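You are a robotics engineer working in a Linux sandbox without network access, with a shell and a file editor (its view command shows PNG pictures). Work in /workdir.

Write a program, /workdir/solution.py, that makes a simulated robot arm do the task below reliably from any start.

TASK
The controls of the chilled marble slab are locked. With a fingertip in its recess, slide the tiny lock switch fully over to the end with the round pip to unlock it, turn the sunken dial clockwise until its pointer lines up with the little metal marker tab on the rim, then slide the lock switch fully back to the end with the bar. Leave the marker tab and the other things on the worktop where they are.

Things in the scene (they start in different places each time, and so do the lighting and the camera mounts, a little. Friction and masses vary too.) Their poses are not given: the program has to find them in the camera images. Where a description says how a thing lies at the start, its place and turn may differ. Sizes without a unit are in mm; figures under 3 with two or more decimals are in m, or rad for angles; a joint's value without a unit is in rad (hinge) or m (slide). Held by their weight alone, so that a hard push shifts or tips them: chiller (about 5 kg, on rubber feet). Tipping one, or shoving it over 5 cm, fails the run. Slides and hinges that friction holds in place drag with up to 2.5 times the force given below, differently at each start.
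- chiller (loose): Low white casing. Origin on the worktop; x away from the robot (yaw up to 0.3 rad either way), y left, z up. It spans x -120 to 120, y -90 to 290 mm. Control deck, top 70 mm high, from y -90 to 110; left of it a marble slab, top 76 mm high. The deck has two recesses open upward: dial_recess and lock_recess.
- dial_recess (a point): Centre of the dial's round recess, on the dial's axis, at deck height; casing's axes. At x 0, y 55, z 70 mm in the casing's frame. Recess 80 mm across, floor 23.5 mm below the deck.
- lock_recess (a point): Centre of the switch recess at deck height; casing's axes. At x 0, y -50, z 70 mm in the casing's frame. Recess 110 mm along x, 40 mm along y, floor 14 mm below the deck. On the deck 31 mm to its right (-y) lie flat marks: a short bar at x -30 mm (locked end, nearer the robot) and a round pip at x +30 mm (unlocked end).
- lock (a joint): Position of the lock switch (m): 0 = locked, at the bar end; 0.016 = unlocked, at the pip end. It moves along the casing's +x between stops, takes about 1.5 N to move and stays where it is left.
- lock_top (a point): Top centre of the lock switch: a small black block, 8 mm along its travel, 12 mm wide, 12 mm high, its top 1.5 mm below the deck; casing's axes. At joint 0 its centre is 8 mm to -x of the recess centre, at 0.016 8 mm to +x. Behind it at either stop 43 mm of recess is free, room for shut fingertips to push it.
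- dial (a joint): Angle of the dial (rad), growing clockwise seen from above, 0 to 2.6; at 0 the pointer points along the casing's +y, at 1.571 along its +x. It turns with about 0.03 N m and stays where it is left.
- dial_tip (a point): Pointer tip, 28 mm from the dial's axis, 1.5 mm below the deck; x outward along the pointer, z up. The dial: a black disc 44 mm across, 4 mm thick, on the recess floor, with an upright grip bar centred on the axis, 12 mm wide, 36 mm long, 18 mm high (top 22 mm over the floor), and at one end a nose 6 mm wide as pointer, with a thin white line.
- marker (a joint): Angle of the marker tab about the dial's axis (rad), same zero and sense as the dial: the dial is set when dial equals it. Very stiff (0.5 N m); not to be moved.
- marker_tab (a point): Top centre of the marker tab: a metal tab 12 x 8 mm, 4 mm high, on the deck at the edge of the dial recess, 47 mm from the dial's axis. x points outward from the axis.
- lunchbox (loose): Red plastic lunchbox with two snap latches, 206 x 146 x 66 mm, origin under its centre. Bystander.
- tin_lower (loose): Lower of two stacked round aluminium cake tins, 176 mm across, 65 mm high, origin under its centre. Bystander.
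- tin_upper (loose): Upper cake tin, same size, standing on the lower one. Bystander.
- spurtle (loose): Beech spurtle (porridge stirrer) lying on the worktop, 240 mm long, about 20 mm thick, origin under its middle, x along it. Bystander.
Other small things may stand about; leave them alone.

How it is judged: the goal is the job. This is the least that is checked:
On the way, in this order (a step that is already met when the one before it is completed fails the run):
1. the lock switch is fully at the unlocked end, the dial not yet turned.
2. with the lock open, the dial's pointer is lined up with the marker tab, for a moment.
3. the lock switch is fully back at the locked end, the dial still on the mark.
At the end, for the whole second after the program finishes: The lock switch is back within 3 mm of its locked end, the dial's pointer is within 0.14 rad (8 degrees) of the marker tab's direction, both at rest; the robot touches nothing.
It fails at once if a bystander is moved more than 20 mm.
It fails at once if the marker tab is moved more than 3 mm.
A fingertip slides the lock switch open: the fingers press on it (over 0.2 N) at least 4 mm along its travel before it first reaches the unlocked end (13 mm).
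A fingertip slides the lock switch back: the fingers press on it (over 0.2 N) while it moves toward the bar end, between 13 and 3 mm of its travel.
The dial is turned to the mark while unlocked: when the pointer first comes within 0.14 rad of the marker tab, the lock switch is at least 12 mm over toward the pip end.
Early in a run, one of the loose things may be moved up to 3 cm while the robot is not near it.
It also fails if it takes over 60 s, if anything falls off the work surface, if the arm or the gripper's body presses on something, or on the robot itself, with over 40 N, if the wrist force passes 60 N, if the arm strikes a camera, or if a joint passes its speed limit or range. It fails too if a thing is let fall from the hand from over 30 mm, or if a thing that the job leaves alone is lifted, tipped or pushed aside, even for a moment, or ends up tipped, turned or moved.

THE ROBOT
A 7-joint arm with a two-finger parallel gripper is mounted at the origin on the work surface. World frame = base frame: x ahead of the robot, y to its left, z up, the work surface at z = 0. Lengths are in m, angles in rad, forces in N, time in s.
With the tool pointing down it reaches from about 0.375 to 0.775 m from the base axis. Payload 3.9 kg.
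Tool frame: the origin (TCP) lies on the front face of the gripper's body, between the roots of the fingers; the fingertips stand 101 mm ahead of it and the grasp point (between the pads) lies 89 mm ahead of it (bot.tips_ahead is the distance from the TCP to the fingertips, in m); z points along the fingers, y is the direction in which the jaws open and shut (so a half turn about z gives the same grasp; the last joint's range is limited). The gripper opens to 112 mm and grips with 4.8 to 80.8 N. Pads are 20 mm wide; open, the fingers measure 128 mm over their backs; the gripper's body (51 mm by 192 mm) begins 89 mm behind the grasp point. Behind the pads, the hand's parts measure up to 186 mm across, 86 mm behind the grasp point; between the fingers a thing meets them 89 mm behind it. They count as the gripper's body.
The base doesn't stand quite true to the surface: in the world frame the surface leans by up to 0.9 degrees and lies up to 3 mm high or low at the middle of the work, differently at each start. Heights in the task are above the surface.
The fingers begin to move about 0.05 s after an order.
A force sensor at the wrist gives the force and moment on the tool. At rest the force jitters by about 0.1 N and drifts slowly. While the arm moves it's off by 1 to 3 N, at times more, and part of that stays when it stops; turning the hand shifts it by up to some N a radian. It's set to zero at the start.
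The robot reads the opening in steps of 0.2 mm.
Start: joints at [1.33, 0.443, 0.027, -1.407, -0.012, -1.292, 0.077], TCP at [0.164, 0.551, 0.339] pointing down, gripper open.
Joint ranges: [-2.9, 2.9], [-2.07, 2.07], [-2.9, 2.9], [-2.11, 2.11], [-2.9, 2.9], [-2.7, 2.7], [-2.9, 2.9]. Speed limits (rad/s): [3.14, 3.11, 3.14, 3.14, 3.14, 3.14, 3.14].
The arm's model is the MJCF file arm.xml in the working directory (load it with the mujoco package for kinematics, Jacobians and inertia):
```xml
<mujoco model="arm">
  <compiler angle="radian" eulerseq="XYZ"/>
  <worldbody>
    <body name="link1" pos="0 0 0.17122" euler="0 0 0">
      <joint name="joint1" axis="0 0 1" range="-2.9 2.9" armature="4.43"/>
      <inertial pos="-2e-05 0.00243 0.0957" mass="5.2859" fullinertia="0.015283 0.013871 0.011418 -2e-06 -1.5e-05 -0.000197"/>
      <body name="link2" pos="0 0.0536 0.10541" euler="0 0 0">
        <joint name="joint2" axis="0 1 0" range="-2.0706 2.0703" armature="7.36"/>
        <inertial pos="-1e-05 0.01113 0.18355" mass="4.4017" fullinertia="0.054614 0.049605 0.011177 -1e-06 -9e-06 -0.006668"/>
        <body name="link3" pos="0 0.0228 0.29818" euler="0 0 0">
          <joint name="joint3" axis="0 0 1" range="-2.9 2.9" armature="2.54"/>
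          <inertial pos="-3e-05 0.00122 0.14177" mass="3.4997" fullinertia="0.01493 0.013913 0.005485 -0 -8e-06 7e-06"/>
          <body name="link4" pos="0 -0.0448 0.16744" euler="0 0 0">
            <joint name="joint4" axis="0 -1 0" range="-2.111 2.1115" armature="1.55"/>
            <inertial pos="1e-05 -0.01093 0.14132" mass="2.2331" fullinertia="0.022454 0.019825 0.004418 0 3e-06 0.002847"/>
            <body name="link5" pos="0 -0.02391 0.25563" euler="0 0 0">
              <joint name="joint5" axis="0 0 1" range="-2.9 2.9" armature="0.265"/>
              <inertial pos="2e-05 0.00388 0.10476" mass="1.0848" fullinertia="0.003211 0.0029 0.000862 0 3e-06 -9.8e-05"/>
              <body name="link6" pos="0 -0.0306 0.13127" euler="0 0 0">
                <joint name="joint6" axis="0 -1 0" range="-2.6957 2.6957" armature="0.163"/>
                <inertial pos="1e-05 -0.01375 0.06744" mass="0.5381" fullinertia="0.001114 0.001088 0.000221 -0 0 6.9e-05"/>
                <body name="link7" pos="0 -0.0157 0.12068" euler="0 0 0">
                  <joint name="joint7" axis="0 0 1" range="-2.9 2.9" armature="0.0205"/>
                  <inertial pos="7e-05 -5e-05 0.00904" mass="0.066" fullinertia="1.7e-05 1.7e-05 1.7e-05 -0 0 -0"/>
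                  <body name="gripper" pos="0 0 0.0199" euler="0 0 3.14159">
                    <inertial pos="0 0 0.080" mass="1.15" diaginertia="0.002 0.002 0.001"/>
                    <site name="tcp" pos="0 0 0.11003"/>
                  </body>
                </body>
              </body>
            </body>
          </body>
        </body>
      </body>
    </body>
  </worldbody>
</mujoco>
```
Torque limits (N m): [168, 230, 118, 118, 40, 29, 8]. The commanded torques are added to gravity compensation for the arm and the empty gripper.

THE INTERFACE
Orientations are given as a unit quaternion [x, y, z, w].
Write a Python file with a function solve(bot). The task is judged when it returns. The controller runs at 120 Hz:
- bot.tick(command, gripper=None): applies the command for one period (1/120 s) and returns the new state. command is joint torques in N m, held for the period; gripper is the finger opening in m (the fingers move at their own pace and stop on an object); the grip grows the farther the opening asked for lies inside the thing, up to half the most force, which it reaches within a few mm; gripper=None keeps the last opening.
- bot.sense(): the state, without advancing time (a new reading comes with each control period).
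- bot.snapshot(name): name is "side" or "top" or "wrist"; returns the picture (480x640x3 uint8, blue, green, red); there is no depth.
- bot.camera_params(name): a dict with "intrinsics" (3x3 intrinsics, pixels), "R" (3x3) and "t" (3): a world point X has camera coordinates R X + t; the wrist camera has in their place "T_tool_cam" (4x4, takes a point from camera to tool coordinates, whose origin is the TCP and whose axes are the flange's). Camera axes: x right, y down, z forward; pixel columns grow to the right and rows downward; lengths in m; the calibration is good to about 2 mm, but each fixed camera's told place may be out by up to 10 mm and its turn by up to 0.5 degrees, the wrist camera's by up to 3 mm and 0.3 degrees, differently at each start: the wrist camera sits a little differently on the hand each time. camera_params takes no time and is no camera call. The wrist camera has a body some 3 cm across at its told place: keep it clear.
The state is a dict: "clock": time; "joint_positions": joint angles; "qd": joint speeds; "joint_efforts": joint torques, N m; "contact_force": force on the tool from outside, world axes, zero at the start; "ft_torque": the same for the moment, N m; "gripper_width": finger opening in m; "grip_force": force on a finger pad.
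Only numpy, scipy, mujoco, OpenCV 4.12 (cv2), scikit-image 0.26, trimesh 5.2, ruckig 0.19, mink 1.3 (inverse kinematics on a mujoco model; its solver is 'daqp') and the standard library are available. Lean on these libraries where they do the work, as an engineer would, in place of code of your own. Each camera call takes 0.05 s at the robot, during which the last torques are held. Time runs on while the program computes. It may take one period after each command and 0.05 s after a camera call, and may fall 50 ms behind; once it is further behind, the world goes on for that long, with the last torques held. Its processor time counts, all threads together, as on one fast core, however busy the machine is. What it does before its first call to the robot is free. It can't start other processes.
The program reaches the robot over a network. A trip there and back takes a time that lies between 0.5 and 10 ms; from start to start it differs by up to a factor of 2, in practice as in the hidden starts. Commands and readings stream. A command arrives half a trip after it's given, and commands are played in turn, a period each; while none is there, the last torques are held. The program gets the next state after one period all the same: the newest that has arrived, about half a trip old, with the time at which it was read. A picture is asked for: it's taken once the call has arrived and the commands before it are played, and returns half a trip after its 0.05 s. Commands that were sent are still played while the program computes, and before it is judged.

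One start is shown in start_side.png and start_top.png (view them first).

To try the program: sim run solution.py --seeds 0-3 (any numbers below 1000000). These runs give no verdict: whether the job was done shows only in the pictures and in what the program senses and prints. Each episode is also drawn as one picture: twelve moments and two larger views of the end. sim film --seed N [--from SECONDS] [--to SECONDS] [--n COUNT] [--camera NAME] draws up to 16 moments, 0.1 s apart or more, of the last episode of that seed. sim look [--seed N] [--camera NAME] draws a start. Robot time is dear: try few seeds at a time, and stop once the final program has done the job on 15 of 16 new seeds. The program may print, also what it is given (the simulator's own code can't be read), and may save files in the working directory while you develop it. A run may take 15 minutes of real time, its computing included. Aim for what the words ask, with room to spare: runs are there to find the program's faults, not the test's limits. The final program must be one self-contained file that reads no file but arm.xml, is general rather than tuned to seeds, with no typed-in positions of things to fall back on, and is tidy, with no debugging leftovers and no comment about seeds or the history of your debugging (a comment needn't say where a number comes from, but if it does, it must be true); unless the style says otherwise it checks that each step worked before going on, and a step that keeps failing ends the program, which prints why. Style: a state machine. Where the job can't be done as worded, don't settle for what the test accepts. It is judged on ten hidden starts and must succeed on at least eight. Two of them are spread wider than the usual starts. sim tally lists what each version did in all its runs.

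View /workdir/start_side.png

View /workdir/start_top.png

```bash
cd /workdir; ls -la; cat arm.xml | head -5; sim --help; sim run --help; sim look --help; sim film --help; nproc
```

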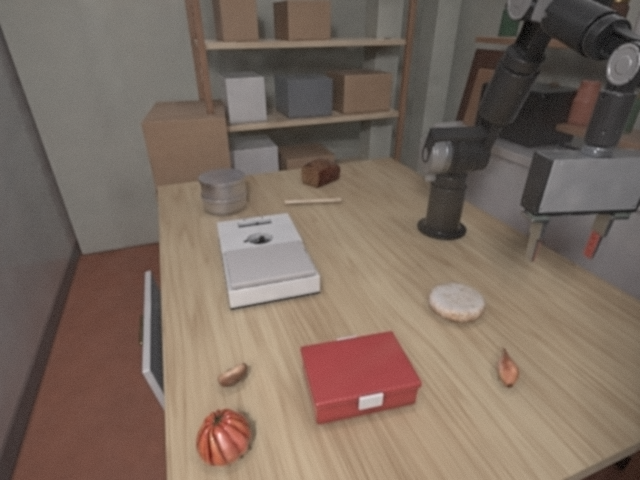

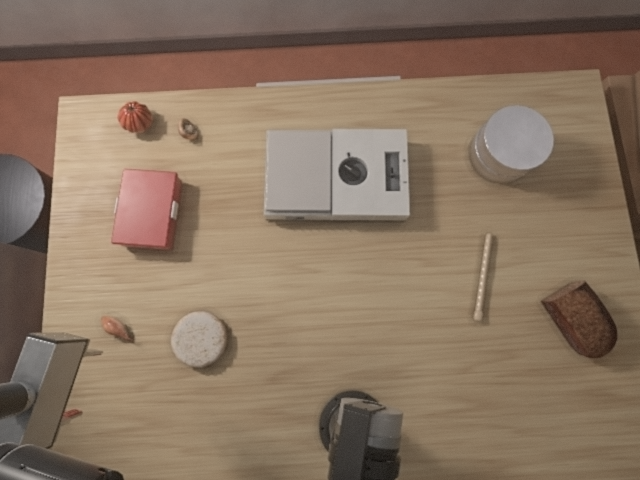

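```text
total 752
drwxr-xr-x  3 agent agent   4096 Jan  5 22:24 .
drwxr-xr-x 23 root  root    4096 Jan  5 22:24 ..
-rw-r--r--  1 agent agent   2406 Jan  1  1970 arm.xml
drwxr-xr-x  2 agent agent   4096 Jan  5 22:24 pics
-rw-r--r--  1 agent agent 389331 Jan  1  1970 start_side.png
-rw-r--r--  1 agent agent 356674 Jan  1  1970 start_top.png
<mujoco model="arm">
  <compiler angle="radian" eulerseq="XYZ"/>
  <worldbody>
    <body name="link1" pos="0 0 0.17122" euler="0 0 0">
      <joint name="joint1" axis="0 0 1" range="-2.9 2.9" armature="4.43"/>
usage: sim [-h] {run,look,film,tally} ...

positional arguments:
  {run,look,film,tally}

options:
  -h, --help            show this help message and exit
usage: sim run [-h] [--seeds SEEDS] [--film] program

positional arguments:
  program

options:
  -h, --help     show this help message and exit
  --seeds SEEDS
  --film
usage: sim look [-h] [--seed SEED] [--camera CAMERA]

options:
  -h, --help       show this help message and exit
  --seed SEED
  --camera CAMERA
usage: sim film [-h] [--seed SEED] [--from START] [--to STOP] [--n N]
                [--camera CAMERA]

options:
  -h, --help       show this help message and exit
  --seed SEED
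  --from START
  --to STOP
  --n N
  --camera CAMERA
4
```

```bash
cd /workdir; sim tally; for s in 1 2 3; do sim look --seed $s --camera top; done; sim look --seed 1 --camera wrist; sim look --seed 4; ls -la pics
```

```text
no runs yet
picture: /workdir/pics/look_1.png
picture: /workdir/pics/look_2.png
picture: /workdir/pics/look_3.png
picture: /workdir/pics/look_4.png
picture: /workdir/pics/look_5.png
total 1792
drwxr-xr-x 2 agent agent   4096 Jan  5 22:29 .
drwxr-xr-x 3 agent agent   4096 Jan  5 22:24 ..
-rw-r--r-- 1 agent agent 361387 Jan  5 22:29 look_1.png
-rw-r--r-- 1 agent agent 366331 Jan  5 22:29 look_2.png
-rw-r--r-- 1 agent agent 356768 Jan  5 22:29 look_3.png
-rw-r--r-- 1 agent agent 340331 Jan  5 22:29 look_4.png
-rw-r--r-- 1 agent agent 386797 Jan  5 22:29 look_5.png
```

```bash
cd /workdir; python -c "
import cv2,numpy as np
a=[cv2.imread(f'pics/look_{i}.png') for i in range(1,5)]
print([x.shape for x in a])
cv2.imwrite('m.png',np.vstack([np.hstack(a[:2]),np.hstack(a[2:])]))"
```

View /workdir/m.png

```text
[(480, 640, 3), (480, 640, 3), (480, 640, 3), (480, 640, 3)]
```

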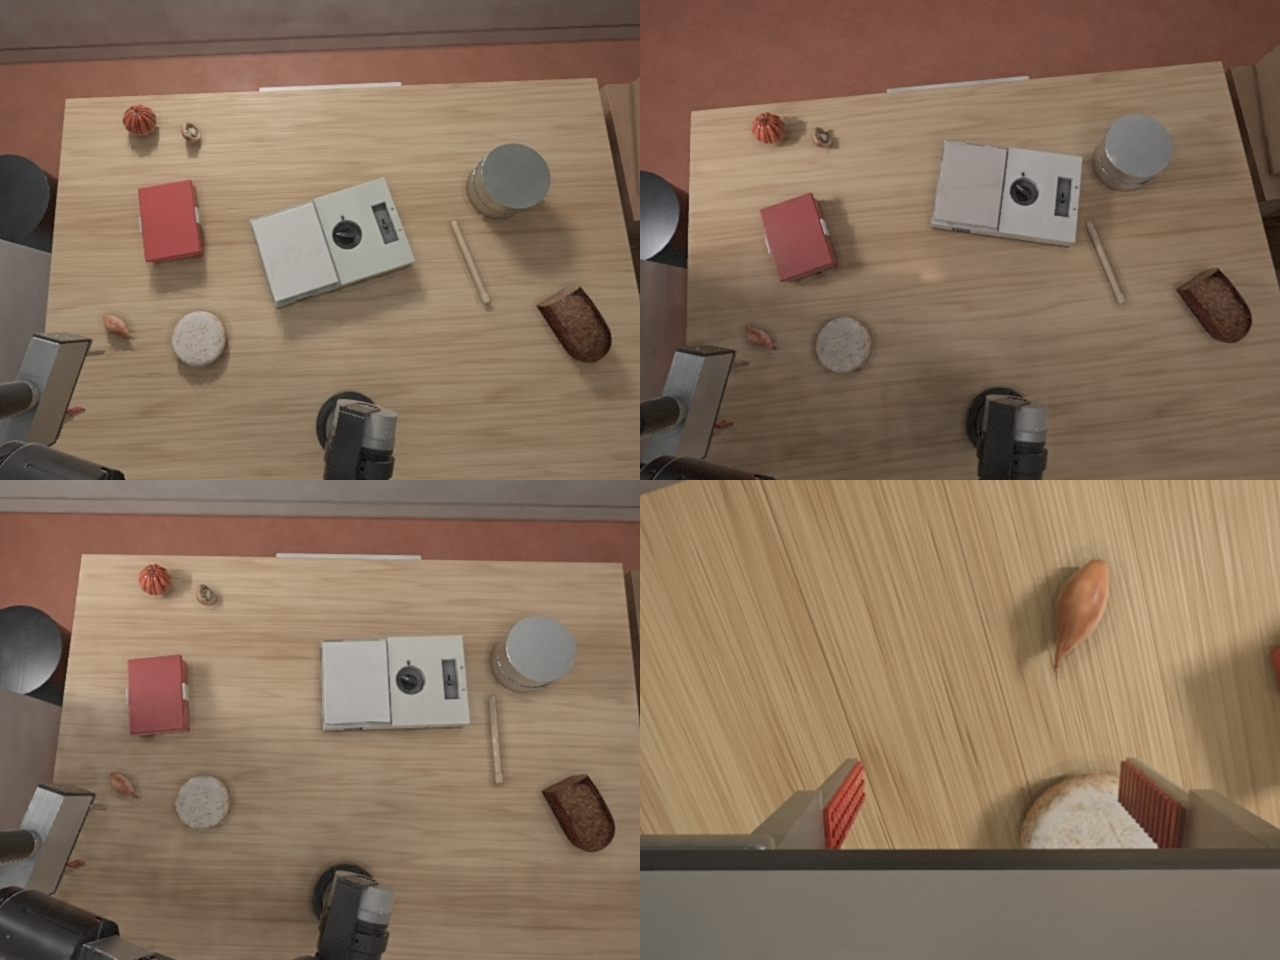

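```bash
cd /workdir; mkdir -p dev; cat > dev/p0.py <<'E'
import numpy as np, pickle
np.set_printoptions(precision=4,suppress=True)
def solve(bot):
    for n in ('side','top','wrist'): print(n,bot.camera_params(n))
    print(bot.sense(), bot.tips_ahead, dir(bot))
    pickle.dump({n:(bot.camera_params(n),bot.snapshot(n)) for n in ('side','top','wrist')},open('/workdir/dev/p0.pkl','wb'))
    print(bot.sense())
E
sim run dev/p0.py --seeds 0; ls dev
```

```text
seed 0: ran (1.45 s)
  peaks (forces smoothed over 0.04 s; joint_speed as a share of its limit): {'wrist_N': 0.06, 'joint_speed': 0.0}
  printed:
    side {'intrinsics': array([[385.0928,   0.    , 318.2283],
           [  0.    , 385.0928, 240.074 ],
           [  0.    ,   0.    ,   1.    ]]), 'R': array([[-0.9418,  0.3352,  0.0249],
           [ 0.1436,  0.4681, -0.872 ],
           [-0.3039, -0.8177, -0.489 ]]), 't': array([ 0.4506, -0.0343,  1.374 ])}
    top {'intrinsics': array([[445.5471,   0.    , 317.8367],
           [  0.    , 445.5471, 229.8083],
           [  0.    ,   0.    ,   1.    ]]), 'R': array([[-0.0285, -0.9995, -0.0108],
           [-0.9783,  0.0301, -0.2051],
           [ 0.2053,  0.0047, -0.9787]]), 't': array([0.0672, 0.5023, 1.1148])}
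    wrist {'intrinsics': array([[453.4707,   0.    , 316.5569],
           [  0.    , 453.4707, 241.7654],
           [  0.    ,   0.    ,   1.    ]]), 'T_tool_cam': array([[-0.0002, -0.9745, -0.2244,  0.0692],
           [ 1.    , -0.0003,  0.0005, -0.0175],
           [-0.0005, -0.2244,  0.9745, -0.091 ],
           [ 0.    ,  0.    ,  0.    ,  1.    ]])}
    {'clock': 0.0, 'joint_positions': array([ 1.3299,  0.4435,  0.0275, -1.408 , -0.0121, -1.2916,  0.077 ]), 'qd': array([-0.0009, -0.0004, -0.0007, -0.    ,  0.0004,  0.0013,  0.0001]), 'joint_efforts': array([ -0.0515, -33.117 ,  -1.5459,  12.9366,  -0.723 ,  -0.0268,
             0.0138]), 'contact_force': array([0., 0., 0.]), 'ft_torque': array([-0.002 , -0.0013, -0.003 ]), 'grip_force': 0.0, 'gripper_width': 0.11209499999999999} 0.1008 ['PlanningError', '__class__', '__delattr__', '__dict__', '__dir__', '__doc__', '__eq__', '__format__', '__ge__', '__getattribute__', '__getstate__', '__gt__', '__hash__', '__init__', '__init_subclass__', '__le__', '__lt__', '__module__', '__ne__', '__new__', '__reduce__', '__reduce_ex__', '__repr__', '__setattr__', '__sizeof__', '__str__', '__subclasshook__', '__weakref__', 'camera_params', 'sense', 'snapshot', 'tick', 'tips_ahead']
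    {'clock': 0.15, 'joint_positions': array([ 1.3299,  0.4435,  0.0275, -1.408 , -0.0121, -1.2916,  0.077 ]), 'qd': array([ 0.0001,  0.001 ,  0.0005, -0.0005,  0.0003,  0.0002,  0.0009]), 'joint_efforts': array([ -0.0438, -33.2513,  -1.554 ,  12.9955,  -0.7111,  -0.0126,
             0.0012]), 'contact_force': array([ 0.0035,  0.0735, -0.0894]), 'ft_torque': array([-0.0019, -0.0034,  0.0039]), 'grip_force': 0.0, 'gripper_width': 0.11209499999999999}
1 run
p0.pkl
p0.py
```

```bash
cd /workdir; cat > dev/base.py <<'E'
import cv2
import mink
import mujoco
import numpy as np
from ruckig import InputParameter, Ruckig, Trajectory
cv2.setNumThreads(1)
DT = 1 / 120
DECK_Z=0.07
DIAL=np.array([0,.055]); LOCK=np.array([0,-.05])
def rot_z(a):
    c, s = np.cos(a), np.sin(a)
    return np.array([[c, -s, 0], [s, c, 0], [0, 0, 1.0]])
def hand_down(h): return rot_z(h) @ np.diag([1.0, -1, -1])

class Arm:
    KP, KD, KI = 400., 32., 1500.
    def __init__(self, bot):
        self.bot = bot
        self.model = mujoco.MjModel.from_xml_path('arm.xml')
        self.data = mujoco.MjData(self.model)
        self.ik = mink.Configuration(self.model)
        self.task = mink.FrameTask('tcp', 'site', 1.0, 0.5)
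        self.posture = mink.PostureTask(self.model, np.array([0,0,2e-3,0,0,0,0]), gain=0.02)
        self.posture.set_target(np.zeros(7))
        self.limits=[mink.ConfigurationLimit(self.model)]
        self.M=np.zeros((7,7))
        self.reach=bot.tips_ahead
        self.log=[]
        self.read(bot.sense())
        self.ik.update(self.q)
        self.qd_ref=np.zeros(7); self.integral=np.zeros(7)
        self.goal=np.r_[self.tip,self.heading]
        self.opening=None
    def read(self,s):
        self.state=s; self.q=np.array(s['joint_positions']); self.qd=np.array(s['qd'])
        d=self.data; d.qpos[:]=self.q
        mujoco.mj_forward(self.model,d)
        mujoco.mj_fullM(self.model,self.M,d.qM)
        self.R=d.site_xmat[0].reshape(3,3).copy(); self.tcp=d.site_xpos[0].copy()
        self.tip=self.tcp+self.reach*self.R[:,2]; self.heading=np.arctan2(self.R[1,0],self.R[0,0])
    def step(self,goal=None):
        if goal is not None: self.goal=np.array(goal)
        R=hand_down(self.goal[3])
        self.task.set_target(mink.SE3.from_rotation_and_translation(mink.SO3.from_matrix(R),self.goal[:3]+[0,0,self.reach]))
        v=mink.solve_ik(self.ik,[self.task,self.posture],DT,'daqp',damping=1e-7,limits=self.limits)
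        v=np.clip(v,self.qd_ref-10*DT,self.qd_ref+10*DT)
        a=(v-self.qd_ref)/DT
        e=self.ik.q-1.5*DT*self.qd_ref-self.q
        self.integral+=self.M@e*self.KI*DT
        tau=self.M@(a+self.KP*e+self.KD*(self.qd_ref-DT*a-self.qd))+self.integral
        self.log.append(np.r_[self.state['clock'],self.ik.q,self.q,self.qd,tau,self.goal,self.tip,self.heading,self.state['contact_force'],self.state['ft_torque'],self.state['gripper_width'],self.state['grip_force'],self.state['joint_efforts']])
        self.ik.integrate_inplace(v,DT); self.qd_ref=v
        self.read(self.bot.tick(tau,self.opening))
    def hold(self,t):
        for _ in range(int(t/DT)): self.step()
    def move(self,p,h,v=.4,acc=1.):
        i=InputParameter(4); i.current_position=list(self.goal); i.target_position=[*p,h]
        i.max_velocity=[v]*3+[1.5]; i.max_acceleration=[acc]*3+[4]; i.max_jerk=[acc*6]*3+[25]
        tr=Trajectory(4); Ruckig(4).calculate(i,tr)
        for t in np.arange(DT,tr.duration+DT,DT): self.step(tr.at_time(min(t,tr.duration))[0])

def rectify(img,K,R,t,origin,Rp,lo,size,res):
    A=np.c_[Rp[:,0]*res,Rp[:,1]*res,origin+Rp[:,:2]@lo]
    H=K@(R@A+np.outer(t,[0,0,1]))
    return cv2.warpPerspective(img,H,size,flags=cv2.INTER_LINEAR|cv2.WARP_INVERSE_MAP)
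def coarse(img,K,R,t):
    res=.003; lo=np.array([.2,-.55])
    g=rectify(img[:,:,0].astype(np.float32),K,R,t,np.array([0,0,DECK_Z]),np.eye(3),lo,(250,366),res)
    n=40; u=np.arange(-n,n+1)*res; X,Y=np.meshgrid(u,u); best=(-1,)
    for yaw in np.arange(-.6,.61,.05):
        c,s=np.cos(yaw),np.sin(yaw); x=c*X+s*Y; y=-s*X+c*Y
        T=np.ones_like(x,np.float32); T[np.hypot(x,y-.055)<.04]=.2; T[(abs(x)<.055)&(abs(y+.05)<.02)]=.35; T[(abs(x)>.12)|(y<-.09)]=.55
        _,m,_,l=cv2.minMaxLoc(cv2.matchTemplate(g,T,cv2.TM_CCOEFF_NORMED))
        if m>best[0]: best=(m,lo+(np.array(l)+n)*res,yaw)
    return best
E
cat dev/base.py > dev/p1.py; cat >> dev/p1.py <<'E'
import pickle,time
def solve(bot):
    arm=Arm(bot); c=bot.camera_params('top'); im=bot.snapshot('top')
    m,p,yaw=coarse(im,c['intrinsics'],c['R'],c['t']); print(m,p,yaw,arm.goal,bot.sense()['clock'])
    views=[]
    for dz,h in [(.10,0),(.04,0),(.04,1.5),(.04,-1.5)]:
        hd=yaw+h+np.pi*round((arm.goal[3]-1.3)/np.pi) if not views else h0+h
        if not views: h0=hd
        pos=np.r_[p,DECK_Z+dz]-rot_z(hd)@[.03,0,0]
        arm.move(pos,hd); arm.hold(.6)
        views.append((bot.snapshot('wrist'),arm.R,arm.tcp)); print(arm.state['clock'],(arm.tip-pos)*1e3,arm.heading-hd)
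        arm.hold(.2)
    arm.opening=0; arm.hold(1.5); views.append((bot.snapshot('wrist'),arm.R,arm.tcp))
    pickle.dump(dict(top=(im,c),side=bot.snapshot('side'),cam=bot.camera_params('wrist'),views=views,log=np.array(arm.log),pose=(p,yaw)),open('/workdir/dev/p1_%d.pkl'%(c['intrinsics'][0,0]*100),'wb'))
E
python - <<'E'
import sys,pickle,time; sys.path.insert(0,'dev')
from base import *
c,im=pickle.load(open('dev/p0.pkl','rb'))['top']
t=time.time();print(coarse(im,c['intrinsics'],c['R'],c['t']),time.time()-t)
class B:
    tips_ahead=.1008
    def __init__(s):
        s.m=mujoco.MjModel.from_xml_path('arm.xml'); s.m.opt.gravity[:]=0; s.m.opt.timestep=DT/4; s.d=mujoco.MjData(s.m); s.d.qpos[:]=[1.33,.443,.027,-1.407,-.012,-1.292,.077]; s.last=np.zeros(7)
    def sense(s): return dict(clock=s.d.time,joint_positions=s.d.qpos.copy(),qd=s.d.qvel.copy(),contact_force=np.zeros(3),ft_torque=np.zeros(3),gripper_width=0,grip_force=0,joint_efforts=np.zeros(7))
    def tick(s,t,g):
        s.d.qfrc_applied[:]=s.last; s.last=t; mujoco.mj_step(s.m,s.d,4); return s.sense()
a=Arm(B()); print(a.goal,a.R)
t=time.time(); a.move([.55,-.05,.15],a.goal[3]-1.3); a.hold(.5); print(a.q,a.tip,(time.time()-t)/len(a.log),len(a.log))
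L=np.array(a.log); print(abs(L[:,15:22]).max(0),abs(L[:,22:29]).max(0))
E
```

```text
(0.9282265305519104, array([ 0.617, -0.124]), np.float64(-0.2999999999999997)) 0.028469324111938477
Traceback (most recent call last):
  File "<stdin>", line 12, in <module>
  File "/workdir/dev/base.py", line 29, in __init__
    self.read(bot.sense())
    ~~~~~~~~~^^^^^^^^^^^^^
  File "/workdir/dev/base.py", line 38, in read
    mujoco.mj_fullM(self.model,self.M,d.qM)
    ~~~~~~~~~~~~~~~^^^^^^^^^^^^^^^^^^^^^^^^
TypeError: mj_fullM(): incompatible function arguments. The following argument types are supported:
    1. (m: mujoco._structs.MjModel, d: mujoco._structs.MjData, dst: typing.Annotated[numpy.typing.NDArray[numpy.float64], "[m, n]", "flags.writeable", "flags.c_contiguous"]) -> None

Invoked with: <mujoco._structs.MjModel object at 0x7f6d819df870>, array([[0., 0., 0., 0., 0., 0., 0.],
       [0., 0., 0., 0., 0., 0., 0.],
       [0., 0., 0., 0., 0., 0., 0.],
       [0., 0., 0., 0., 0., 0., 0.],
       [0., 0., 0., 0., 0., 0., 0.],
       [0., 0., 0., 0., 0., 0., 0.],
       [0., 0., 0., 0., 0., 0., 0.]]), array([ 5.84436237e+00,  9.91248086e+00, -1.83310529e-01,  3.15198495e+00,
        1.54955860e-01,  8.10222273e-01,  2.14664371e+00,  1.12241930e-02,
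       -5.80134196e-01,  1.06853259e-02,  3.27536634e-01, -3.47301193e-02,
        1.36269331e-01,  3.83999697e-02,  1.62991487e-01,  2.25616829e-01,
       -3.80279909e-03,  9.42312999e-02,  3.21403704e-02,  3.09483709e-02,
        1.31783888e-02,  2.15170005e-02, -3.80706590e-07,  2.80520674e-04,
        1.10162759e-05, -9.17124710e-04, -5.33542003e-07, -1.01434369e-03])
```

```bash
cd /workdir; sed -i 's/mj_fullM(self.model,self.M,d.qM)/mj_fullM(self.model,d,self.M)/' dev/base.py dev/p1.py
cat > dev/t0.py <<'E'
import sys,pickle,time; sys.path.insert(0,'dev')
from base import *
np.set_printoptions(precision=3,suppress=True)
class B:
    tips_ahead=.1008
    def __init__(s):
        s.m=mujoco.MjModel.from_xml_path('arm.xml'); s.m.opt.gravity[:]=0; s.m.opt.timestep=DT/4; s.d=mujoco.MjData(s.m); s.d.qpos[:]=[1.33,.443,.027,-1.407,-.012,-1.292,.077]; s.last=np.zeros(7)
    def sense(s): return dict(clock=s.d.time,joint_positions=s.d.qpos.copy(),qd=s.d.qvel.copy(),contact_force=np.zeros(3),ft_torque=np.zeros(3),gripper_width=0,grip_force=0,joint_efforts=np.zeros(7))
    def tick(s,t,g):
        s.d.qfrc_applied[:]=s.last; s.last=t; mujoco.mj_step(s.m,s.d,4); return s.sense()
a=Arm(B()); print(a.goal,a.R)
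t=time.time(); a.move([.55,-.05,.15],a.goal[3]-1.3); a.hold(.5); print(a.q,a.tip,(time.time()-t)/len(a.log),len(a.log))
L=np.array(a.log); print(abs(L[:,15:22]).max(0),abs(L[:,22:29]).max(0))
E
python dev/t0.py
```

```text
[0.164 0.551 0.239 1.281] [[ 0.286  0.958 -0.   ]
 [ 0.958 -0.286 -0.   ]
 [-0.    -0.    -1.   ]]
[-0.02   0.476 -0.001 -1.605  0.    -1.06  -0.002] [ 0.55 -0.05  0.15] 0.0001369618289293209 309
[1.06  0.488 0.064 0.766 0.028 0.33  0.323] [18.566 18.553 13.925  5.785  0.57   0.477  0.053]
```

```bash
cd /workdir; sim run dev/p1.py --seeds 0-2; ls dev; python -c "
import cv2,numpy as np,pickle,glob
rows=[]
for f in sorted(glob.glob('dev/p1_*.pkl')):
    d=pickle.load(open(f,'rb')); v=d['views']; rows.append(np.hstack([v[i][0] for i in (1,2,4)]))
cv2.imwrite('m.png',np.vstack(rows))"; python -c "import matplotlib"
```

View /workdir/m.png

```text
seed 0: ran (13.37 s)
  peaks (forces smoothed over 0.04 s; joint_speed as a share of its limit): {'wrist_N': 2.33, 'joint_speed': 0.56}
  printed:
    0.9281532168388367 [ 0.617 -0.124] -0.2999999999999997 [0.1641482  0.55069837 0.2378363  1.28108203] 0.05
    2.8833 [0.99123679 0.98923471 0.0424942 ] -0.0050623943455522236
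    4.425 [ 0.04354564  0.00959469 -0.20146195] -0.0018575880691650282
    6.8167 [-0.39511038 -1.37778347  0.01215982] 0.03359835284299928
    10.2083 [ 0.38967682  1.93773015 -0.23428084] -0.03287525251017431
seed 1: ran (13.22 s)
  peaks (forces smoothed over 0.04 s; joint_speed as a share of its limit): {'wrist_N': 2.32, 'joint_speed': 0.57}
  printed:
    0.9226073026657104 [ 0.491 -0.055] 0.2500000000000008 [0.1641362  0.5506996  0.23783883 1.28110213] 0.05
    2.75 [ 2.29991667  0.76954292 -0.2816614 ] 0.015049716942737656
    4.2917 [-0.00179284  0.90582472 -0.38950684] -0.0038078217414982962
    6.6833 [-0.18598572 -0.59704909 -0.03484757] 0.03309452575145566
    10.075 [ 0.06620292  1.41807796 -0.05929547] -0.03289624338005104
seed 2: ran (13.52 s)
  peaks (forces smoothed over 0.04 s; joint_speed as a share of its limit): {'wrist_N': 2.33, 'joint_speed': 0.56}
  printed:
    0.9000000953674316 [ 0.578 -0.187] -0.24999999999999967 [0.16415079 0.55070035 0.23783499 1.28108245] 0.05
    3.05 [1.192869   1.07184551 0.0061706 ] -0.004771627450547433
    4.5917 [-0.05997857 -0.35104424 -0.20382356] -0.0026562806346940304
    6.9833 [-0.52719245 -1.20154796  0.00823936] 0.033251941454582656
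    10.375 [ 0.15669199  1.90174335 -0.0300061 ] -0.03274161160220257
seed 0 drawn, picture: /workdir/pics/film_4_0.png
seed 1 drawn, picture: /workdir/pics/film_4_1.png
seed 2 drawn, picture: /workdir/pics/film_4_2.png
3 run
base.py
p0.pkl
p0.py
p1.py
p1_44554.pkl
t0.py
Traceback (most recent call last):
  File "<string>", line 1, in <module>
    import matplotlib
ModuleNotFoundError: No module named 'matplotlib'
```

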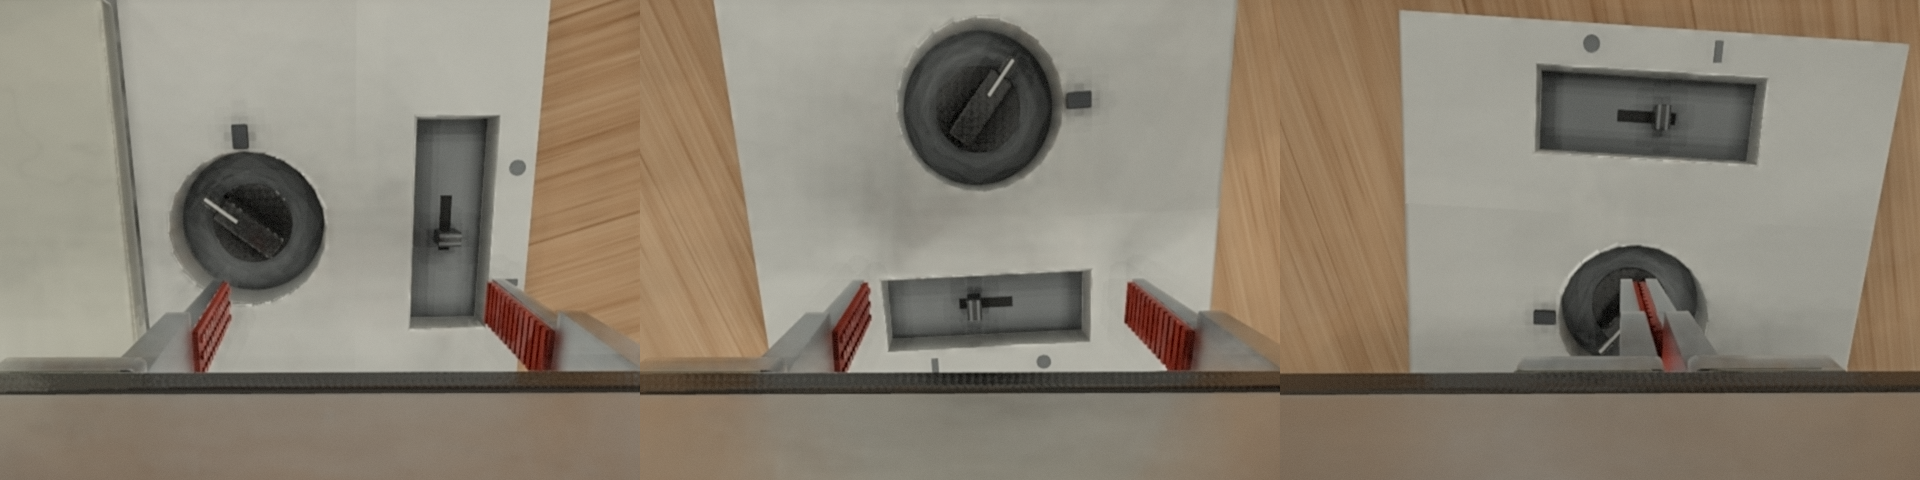

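```bash
cd /workdir; cat > dev/a1.py <<'E'
import sys,pickle; sys.path.insert(0,'dev')
from base import *
from scipy.signal import savgol_filter
np.set_printoptions(precision=3,suppress=True,linewidth=200)
d=pickle.load(open('dev/p1_44554.pkl','rb')); L=d['log']
t=L[:,0]; qr=L[:,1:8]; q=L[:,8:15]; qd=L[:,15:22]; tau=L[:,22:29]
print(np.unique(np.round(np.diff(t),4),return_counts=True))
m=mujoco.MjModel.from_xml_path('arm.xml'); m.opt.gravity[:]=0; dd=mujoco.MjData(m)
qdd=savgol_filter(qd,11,2,deriv=1,delta=DT,axis=0); I=[]
for a,b,c in zip(q,qd,qdd):
    dd.qpos[:]=a;dd.qvel[:]=b;dd.qacc[:]=c;mujoco.mj_inverse(m,dd);I.append(dd.qfrc_inverse.copy())
I=np.array(I)
for lag in (0,1,2,3,4):
  print('lag',lag)
  r=np.roll(savgol_filter(tau,9,1,axis=0),lag,0)-I
  for j in range(7):
    k=abs(qd[:,j])>.02; A=np.c_[np.sign(qd[k,j]),qd[k,j],np.ones(k.sum())]; x=np.linalg.lstsq(A,r[k,j],rcond=None)[0]; print(j,k.sum(),x,np.std(r[k,j]-A@x).round(3))
print('noise',q[-20:].std(0)*1e3,qd[-20:].std(0))
for i in range(0,len(L),20): print(round(t[i],2),(qr[i]-q[i])*1e3,tau[i],L[i,37:40],L[i,43].round(4))
v=d['views']
cv2.imwrite('m.png',np.vstack([cv2.resize(v[1][0][100:340,140:560],None,fx=3,fy=3,interpolation=cv2.INTER_CUBIC),cv2.resize(v[4][0][200:400,140:560],None,fx=3,fy=3,interpolation=cv2.INTER_CUBIC)]))
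E
python dev/a1.py
```

View /workdir/m.png

```text
(array([0.008, 0.008, 0.058, 0.058]), array([933, 466,   3,   2]))
lag 0
0 700 [ 9.694  9.476 -0.024] 0.118
1 458 [16.111 12.15   0.157] 0.38
2 78 [5.912 6.027 0.001] 0.2
3 459 [5.824 4.98  0.014] 0.215
4 112 [ 1.924 -0.098  0.001] 0.018
5 398 [ 1.336  0.816 -0.002] 0.054
6 691 [0.503 0.372 0.   ] 0.011
lag 1
0 700 [ 9.695  9.611 -0.006] 0.131
1 458 [16.001 13.289  0.189] 0.41
2 78 [5.907 7.582 0.033] 0.211
3 459 [5.782 5.236 0.017] 0.218
4 112 [ 1.92   0.608 -0.005] 0.025
5 398 [ 1.33   0.884 -0.008] 0.052
6 691 [ 0.503  0.373 -0.   ] 0.005
lag 2
0 700 [ 9.653  9.759 -0.02 ] 0.732
1 458 [15.884 14.437  0.22 ] 0.718
2 78 [ 5.466 20.147  0.276] 1.237
3 459 [5.716 5.537 0.032] 0.385
4 112 [ 1.91   1.55  -0.012] 0.035
5 398 [ 1.322  0.958 -0.014] 0.056
6 691 [ 0.504  0.373 -0.   ] 0.005
lag 3
0 700 [9.64  9.911 0.003] 0.831
1 458 [15.71  15.697  0.281] 1.138
2 78 [ 5.466 21.497  0.313] 1.245
3 459 [5.642 5.848 0.049] 0.546
4 112 [ 1.895  2.697 -0.02 ] 0.045
5 398 [ 1.299  1.103 -0.03 ] 0.143
6 691 [ 0.504  0.374 -0.001] 0.012
lag 4
0 700 [ 9.621 10.072  0.029] 0.977
1 458 [15.507 17.008  0.352] 1.612
2 78 [ 5.468 22.713  0.351] 1.26
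3 459 [5.577 6.133 0.057] 0.67
4 112 [ 1.876  3.958 -0.029] 0.052
5 398 [ 1.288  1.189 -0.038] 0.154
6 691 [ 0.504  0.375 -0.001] 0.021
noise [0.001 0.001 0.002 0.002 0.001 0.593 0.001] [0.001 0.    0.    0.    0.001 0.01  0.   ]
0.0 [0. 0. 0. 0. 0. 0. 0.] [ 23.951 -69.784 -15.032 -10.857   0.227   0.602  -0.013] [0. 0. 0.] 0.1121
0.22 [-2.822 -3.128 -4.619 -8.838  3.894 12.088  6.458] [-24.435 -29.733  -9.062 -10.914  -0.014   1.422   0.179] [-1.938  2.531 -0.222] 0.1121
0.38 [-10.766  -7.531  -1.685 -13.791   7.519  18.431  48.471] [-23.69  -31.788  -7.277 -11.994   0.974   1.468   0.636] [-2.582  1.775  1.824] 0.1121
0.55 [-11.672  -8.3    -0.434 -14.419  10.333  12.111  40.637] [-20.681 -24.24   -6.183 -10.247   2.093   1.441   0.603] [ 0.945  1.435 -2.532] 0.1121
0.72 [-12.137  -5.725  -0.063  -9.515   6.986   5.624  13.04 ] [-20.847 -14.334  -5.844  -7.12    1.881   1.457   0.529] [-0.001 -2.292  0.08 ] 0.1121
0.88 [-13.071  -2.87   -0.038  -4.498   2.482   1.533  -4.583] [-21.614 -11.068  -5.815  -5.989   1.877   1.419   0.433] [ 1.199 -2.371 -1.198] 0.1121
1.05 [-13.966  -0.447  -0.117  -0.959   0.91   -0.224 -29.355] [-21.671  -8.738  -5.959  -4.871   1.889   1.395   0.096] [ 3.286 -1.393  0.834] 0.1121
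1.22 [-14.037   4.369  -0.325   2.352   0.188  -1.356 -63.867] [-20.199  23.266  -5.912  -3.866   1.898   1.36   -0.452] [ 5.703 -1.914 -2.065] 0.1121
1.38 [-13.121  10.5    -0.728  15.883   0.265  -7.468 -71.903] [-18.309  27.452  -5.902  10.958   1.81    1.34   -0.653] [ 4.912 -1.308  0.178] 0.1121
1.55 [-11.816   8.724  -0.601  15.712   0.65  -10.296 -35.596] [-16.425  25.958  -5.926   9.813   1.964   0.488  -0.589] [ 3.962 -2.656  0.582] 0.1121
1.72 [-10.101   8.084  -0.086  13.85    0.952 -24.053  -6.561] [-14.901  26.436  -5.388  10.494   2.169  -1.817  -0.508] [ 5.837 -2.159 -0.014] 0.1121
1.88 [ -6.608   8.124   0.925  13.625   0.889 -22.427  19.899] [-3.378 23.739 -2.35  10.35   2.374 -1.68  -0.155] [ 5.492 -7.203 -0.48 ] 0.1121
2.05 [ -1.329   5.468   2.034   8.824  -2.886 -10.493  86.729] [-2.035  3.093 -0.232  2.953  2.113 -1.613  0.643] [ 7.337 -6.745  0.335] 0.1121
2.22 [ 1.36  -0.427  3.15  -1.908 -3.517  0.157 73.355] [-5.81   4.154  2.431  3.94   1.837 -1.479  0.61 ] [ 4.323 -7.326 -0.228] 0.1121
2.38 [ 1.057 -1.615  4.087 -3.451 -4.071  1.91  28.072] [-7.923 13.054  6.026  4.585  1.562 -1.323  0.554] [ 4.248 -6.772 -0.445] 0.1121
2.55 [ 0.639 -1.749  3.363 -3.601 -4.445  1.931  4.999] [-7.711  8.835  5.996  2.854  1.214 -1.312  0.516] [ 4.438 -6.749 -0.138] 0.1121
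2.72 [ 0.353 -1.838  1.367 -3.702 -4.696  1.95  -1.94 ] [-7.669  4.528  5.738  1.219  0.836 -1.304  0.502] [ 4.627 -6.337 -0.357] 0.1121
2.88 [ 0.161 -1.896  0.654 -3.775 -4.87   1.956 -2.436] [-7.717  0.448  5.877 -0.449  0.451 -1.285  0.494] [ 4.497 -7.008 -0.104] 0.1121
3.1 [ 0.023 -1.938  0.475 -3.821 -4.988  1.966 -2.342] [-7.778 -3.96   5.979 -2.202  0.063 -1.278  0.481] [ 4.665 -6.634 -0.071] 0.1121
3.27 [-0.059  0.097  0.286 -6.18  -5.053  7.216 -2.285] [-8.531 18.921  6.11  -9.276 -0.211  0.018  0.469] [ 5.395 -6.886  0.881] 0.1121
3.43 [-0.07   5.483 -0.165 -7.56  -5.056 31.262 -2.288] [-9.011 24.026  6.016 -7.742 -0.667  2.067  0.456] [ 4.069 -6.521  1.821] 0.1121
3.6 [-0.068  3.735 -0.18  -4.315 -5.055 19.753 -2.295] [-9.087 11.309  5.326 -4.574 -1.162  1.378  0.443] [ 3.827 -6.489 -2.025] 0.1121
3.77 [-0.115  0.573 -0.111 -0.23  -5.092  3.997 -2.263] [-9.621 11.881  5.21  -4.813 -1.552  1.209  0.431] [ 4.655 -6.919 -0.362] 0.1121
3.93 [-0.161 -0.082 -0.038  0.481 -5.131 -0.654 -2.229] [-10.206  16.214   4.965  -5.712  -1.953   1.312   0.418] [ 4.395 -6.684 -0.31 ] 0.1121
4.1 [-0.194 -0.094  0.003  0.473 -5.118 -0.86  -2.204] [-10.495  15.671   4.892  -5.441  -2.234   1.31    0.406] [ 4.437 -6.59   0.011] 0.1121
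4.27 [-0.212 -0.101  0.048  0.465 -0.558 -0.862 -2.185] [-10.783  15.538   5.091  -5.186  -1.847   1.271   0.395] [ 4.696 -6.895  0.064] 0.1121
4.48 [-0.228 -0.109  0.064  0.459  0.283 -0.864 -2.174] [-11.196  15.289   5.101  -4.987  -1.894   1.233   0.383] [ 4.52  -6.596 -0.186] 0.1121
4.65 [-0.236 -0.11   0.08   0.455  0.273 -0.863 -2.169] [-11.352  14.871   5.217  -4.755  -1.869   1.2     0.372] [ 4.645 -6.528 -0.18 ] 0.1121
4.82 [ -0.232   0.977   0.254   5.586   0.154  -3.15  -16.947] [-10.268  16.962   6.062   3.616  -1.976   1.25    0.003] [ 4.594 -6.718 -0.398] 0.1121
4.98 [ -0.451   1.152   0.873  10.398  -0.54   -7.394 -97.033] [-10.132  16.537   6.34    6.967  -2.15    0.797  -0.933] [ 5.281 -6.589  0.351] 0.1121
5.15 [  -0.514    0.772    0.285    5.775   -1.578  -11.701 -108.182] [-10.066  16.603   5.947   6.044  -2.154  -0.15   -1.156] [ 2.329 -6.046 -1.802] 0.1121
5.32 [ -0.538   0.551   0.14    3.191   1.188 -16.076 -73.251] [-9.95  16.685  5.888  6.051 -1.861 -1.287 -1.137] [ 4.94  -4.205 -1.497] 0.1121
5.48 [ -0.528   0.48    0.108   2.071   0.659 -14.125 -39.175] [-10.083  16.989   5.987   6.119  -1.893  -1.424  -1.093] [ 3.147 -3.434  0.275] 0.1121
5.65 [ -0.498   0.451   0.056   1.251   0.112  -6.012 -22.456] [-10.089  16.727   5.946   6.197  -1.92   -1.357  -1.065] [ 1.937 -1.091  0.806] 0.1121
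5.82 [ -0.463   0.448   0.005   0.943  -0.181  -2.156 -13.056] [-9.803 16.8    5.896  6.207 -1.932 -1.357 -0.93 ] [ 1.764 -1.266  0.441] 0.1121
5.98 [-0.33   0.459 -0.622  0.87   0.22  -0.812 10.277] [-10.037  17.143   4.484   6.149  -1.902  -1.362  -0.681] [1.307 0.326 0.694] 0.1121
6.15 [ 0.104  0.424 -2.103  0.727  1.252 -0.194 31.626] [-6.982 13.357  2.002  4.737 -1.722 -1.358 -0.481] [ 0.194 -0.217  0.24 ] 0.1121
6.32 [ 1.053 -0.038 -3.64  -0.31   2.287  0.788 33.646] [-7.639 16.093 -1.81   5.834 -1.625 -1.326 -0.365] [ 0.234 -0.031 -0.09 ] 0.1121
6.48 [ 1.69   0.046 -4.69  -0.159  3.01   0.811 33.112] [-5.229 16.234 -5.6    5.839 -1.428 -1.33  -0.188] [ 0.199  0.155 -0.063] 0.1121
6.65 [ 2.124  0.081 -4.188  0.008  3.503  0.78  32.748] [-1.756 16.503 -6.144  5.892 -1.08  -1.297 -0.014] [ 0.53   0.098 -0.144] 0.1121
6.82 [ 2.428  0.077 -2.139  0.13   3.843  0.76  32.497] [ 2.654 16.218 -5.871  6.026 -0.657 -1.253  0.16 ] [ 0.299  0.108 -0.228] 0.1121
7.03 [ 2.631  0.076 -1.416  0.21   4.073  0.746 32.326] [ 6.925 16.75  -5.927  6.133 -0.231 -1.205  0.334] [ 0.325 -0.071 -0.087] 0.1121
7.2 [ 3.363  0.203 -1.225  0.162  4.3    0.276 41.755] [11.266 16.316 -5.868  5.833  0.231 -1.251  0.677] [-0.01   0.025  0.05 ] 0.1121
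7.37 [ 1.967  0.018 -0.813 -0.053  5.038 -0.125 51.554] [ 9.974 15.993 -6.067  5.939  0.678 -1.286  0.912] [ 1.121 -0.004  0.178] 0.1121
7.53 [ 1.022  0.023 -0.571  0.151  6.296 -0.607 59.073] [10.039 16.55  -5.998  5.86   1.288 -1.364  1.09 ] [ 1.831  0.088 -0.267] 0.1121
7.7 [ 0.597  0.034 -0.438  0.277  7.488 -1.13  49.23 ] [10.014 16.299 -5.986  5.889  1.954 -1.47   1.097] [ 2.6   -0.867 -1.019] 0.1121
7.87 [ 0.48   0.056 -0.29   0.287  6.261 -1.673 32.284] [10.072 16.458 -5.893  5.917  1.94  -1.589  1.078] [ 4.148 -2.6    0.803] 0.1121
8.03 [ 0.494  0.055 -0.091  0.099  1.63   0.488 22.38 ] [10.112 16.467 -5.961  5.872  1.867 -1.303  1.063] [ 4.247 -4.843 -0.665] 0.1121
8.2 [ 0.493  0.056 -0.043  0.037  0.424  1.208 18.889] [10.067 16.402 -5.948  5.877  1.894 -1.33   1.056] [ 3.471 -4.892  0.296] 0.1121
8.37 [ 0.501  0.059 -0.019  0.077  0.118  0.574 18.416] [ 9.936 16.727 -5.953  5.839  1.895 -1.344  1.054] [ 3.702 -8.552 -0.195] 0.1121
8.53 [ 0.49   0.061 -0.008  0.134  0.036 -0.106 18.756] [10.045 16.225 -6.001  5.926  1.891 -1.383  1.055] [ 3.906 -7.587 -0.804] 0.1121
8.7 [ 0.497  0.092  0.009  0.156 -0.006 -0.825 19.065] [10.057 16.525 -6.02   5.868  1.9   -1.475  1.056] [  3.1   -10.791   0.443] 0.1121
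8.87 [ 0.486  0.077 -0.006  0.224 -0.015 -1.584 19.215] [ 9.903 16.224 -5.939  5.968  1.898 -1.603  1.056] [  1.303 -10.516  -1.246] 0.1121
9.03 [ 0.484  0.084 -0.018  0.113  0.012  0.731 19.257] [10.05  16.429 -5.934  5.908  1.904 -1.302  1.056] [  0.693 -12.179   2.232] 0.1121
9.2 [ 0.454  0.071  0.045  0.071 -0.024  1.122 15.401] [ 9.923 15.939 -5.696  5.915  1.881 -1.334  0.943] [ -0.273 -12.474  -0.663] 0.1121
9.37 [ 0.309  0.056  0.935  0.081 -0.644  0.345 -7.192] [10.078 16.52  -3.841  5.857  1.818 -1.347  0.697] [ -1.604 -11.43    0.031] 0.1121
9.53 [ -0.073   0.016   2.613   0.112  -1.841  -0.212 -29.986] [ 7.2   17.272 -0.839  6.073  1.612 -1.352  0.488] [ -1.708 -11.117  -0.425] 0.1121
9.7 [ -1.049  -0.245   4.243  -0.238  -2.956  -0.258 -33.049] [ 7.995 15.485  3.357  5.711  1.48  -1.323  0.381] [ -2.154 -11.582   0.03 ] 0.1121
9.87 [ -1.715  -0.466   5.334  -0.514  -3.724  -0.206 -32.486] [ 5.497 13.917  7.301  5.418  1.235 -1.319  0.207] [ -2.219 -11.711  -0.13 ] 0.1121
10.03 [ -2.177  -0.62    3.23   -0.703  -4.259  -0.173 -32.104] [ 1.012 12.633  5.776  5.089  0.709 -1.347  0.036] [ -1.941 -10.893  -0.503] 0.1121
10.2 [ -2.485  -0.724   1.788  -0.829  -4.616  -0.149 -31.839] [-3.139 10.727  6.018  4.728  0.239 -1.375 -0.134] [ -2.053 -11.273  -0.093] 0.1121
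10.42 [ -2.694  -0.795   1.333  -0.915  -4.861  -0.135 -31.662] [-7.763  8.508  5.962  4.345 -0.248 -1.402 -0.303] [ -2.062 -11.452   0.152] 0.1121
10.58 [ -2.838  -0.842   1.252  -0.975  -5.027  -0.121 -31.539] [-12.154   6.976   5.878   3.991  -0.743  -1.432  -0.472] [ -1.97  -11.514  -0.023] 0.107
10.75 [ -1.135  -0.876   0.669  -1.013  -5.143  -0.114 -30.275] [-9.599  4.738  5.923  3.576 -1.097 -1.456 -0.577] [ -2.153 -11.652   0.294] 0.0873
10.92 [ -0.258  -0.899   0.367  -1.044  -5.218  -0.112 -11.831] [-9.676  2.339  5.907  3.193 -1.498 -1.476 -0.524] [ -1.578 -11.503  -0.065] 0.0665
11.08 [-0.032 -0.913  0.282 -1.06  -5.272 -0.108 -1.934] [-9.811  0.28   5.926  2.824 -1.924 -1.507 -0.509] [ -1.795 -11.553  -0.387] 0.0456
11.25 [ 0.036 -0.925  0.252 -1.073 -5.309 -0.104  1.044] [-9.74  -1.547  5.88   2.399 -2.337 -1.529 -0.502] [ -1.852 -11.406  -0.18 ] 0.0248
11.42 [ 0.029 -0.931  0.099 -1.08  -0.927 -0.103  1.229] [-9.452 -3.888  5.928  1.913 -1.849 -1.577 -0.497] [ -1.9   -11.795  -0.399] 0.0043
11.58 [ 0.013 -0.935  0.054 -1.088  0.14  -0.101  1.238] [-9.511 -6.313  5.879  1.469 -1.895 -1.606 -0.491] [ -1.782 -11.336  -0.157] 0.0005
11.75 [ 0.003 -0.94   0.049 -1.098  0.147 -0.068  1.246] [-9.244 -8.488  6.02   1.046 -1.886 -1.557 -0.484] [ -1.369 -11.541  -0.112] 0.0005
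11.92 [-0.006 -0.943  0.058 -1.096  0.135  2.816  1.252] [ -9.455 -10.656   6.065   0.748  -1.882  -1.308  -0.477] [ -1.561 -11.355  -0.073] 0.0005
```

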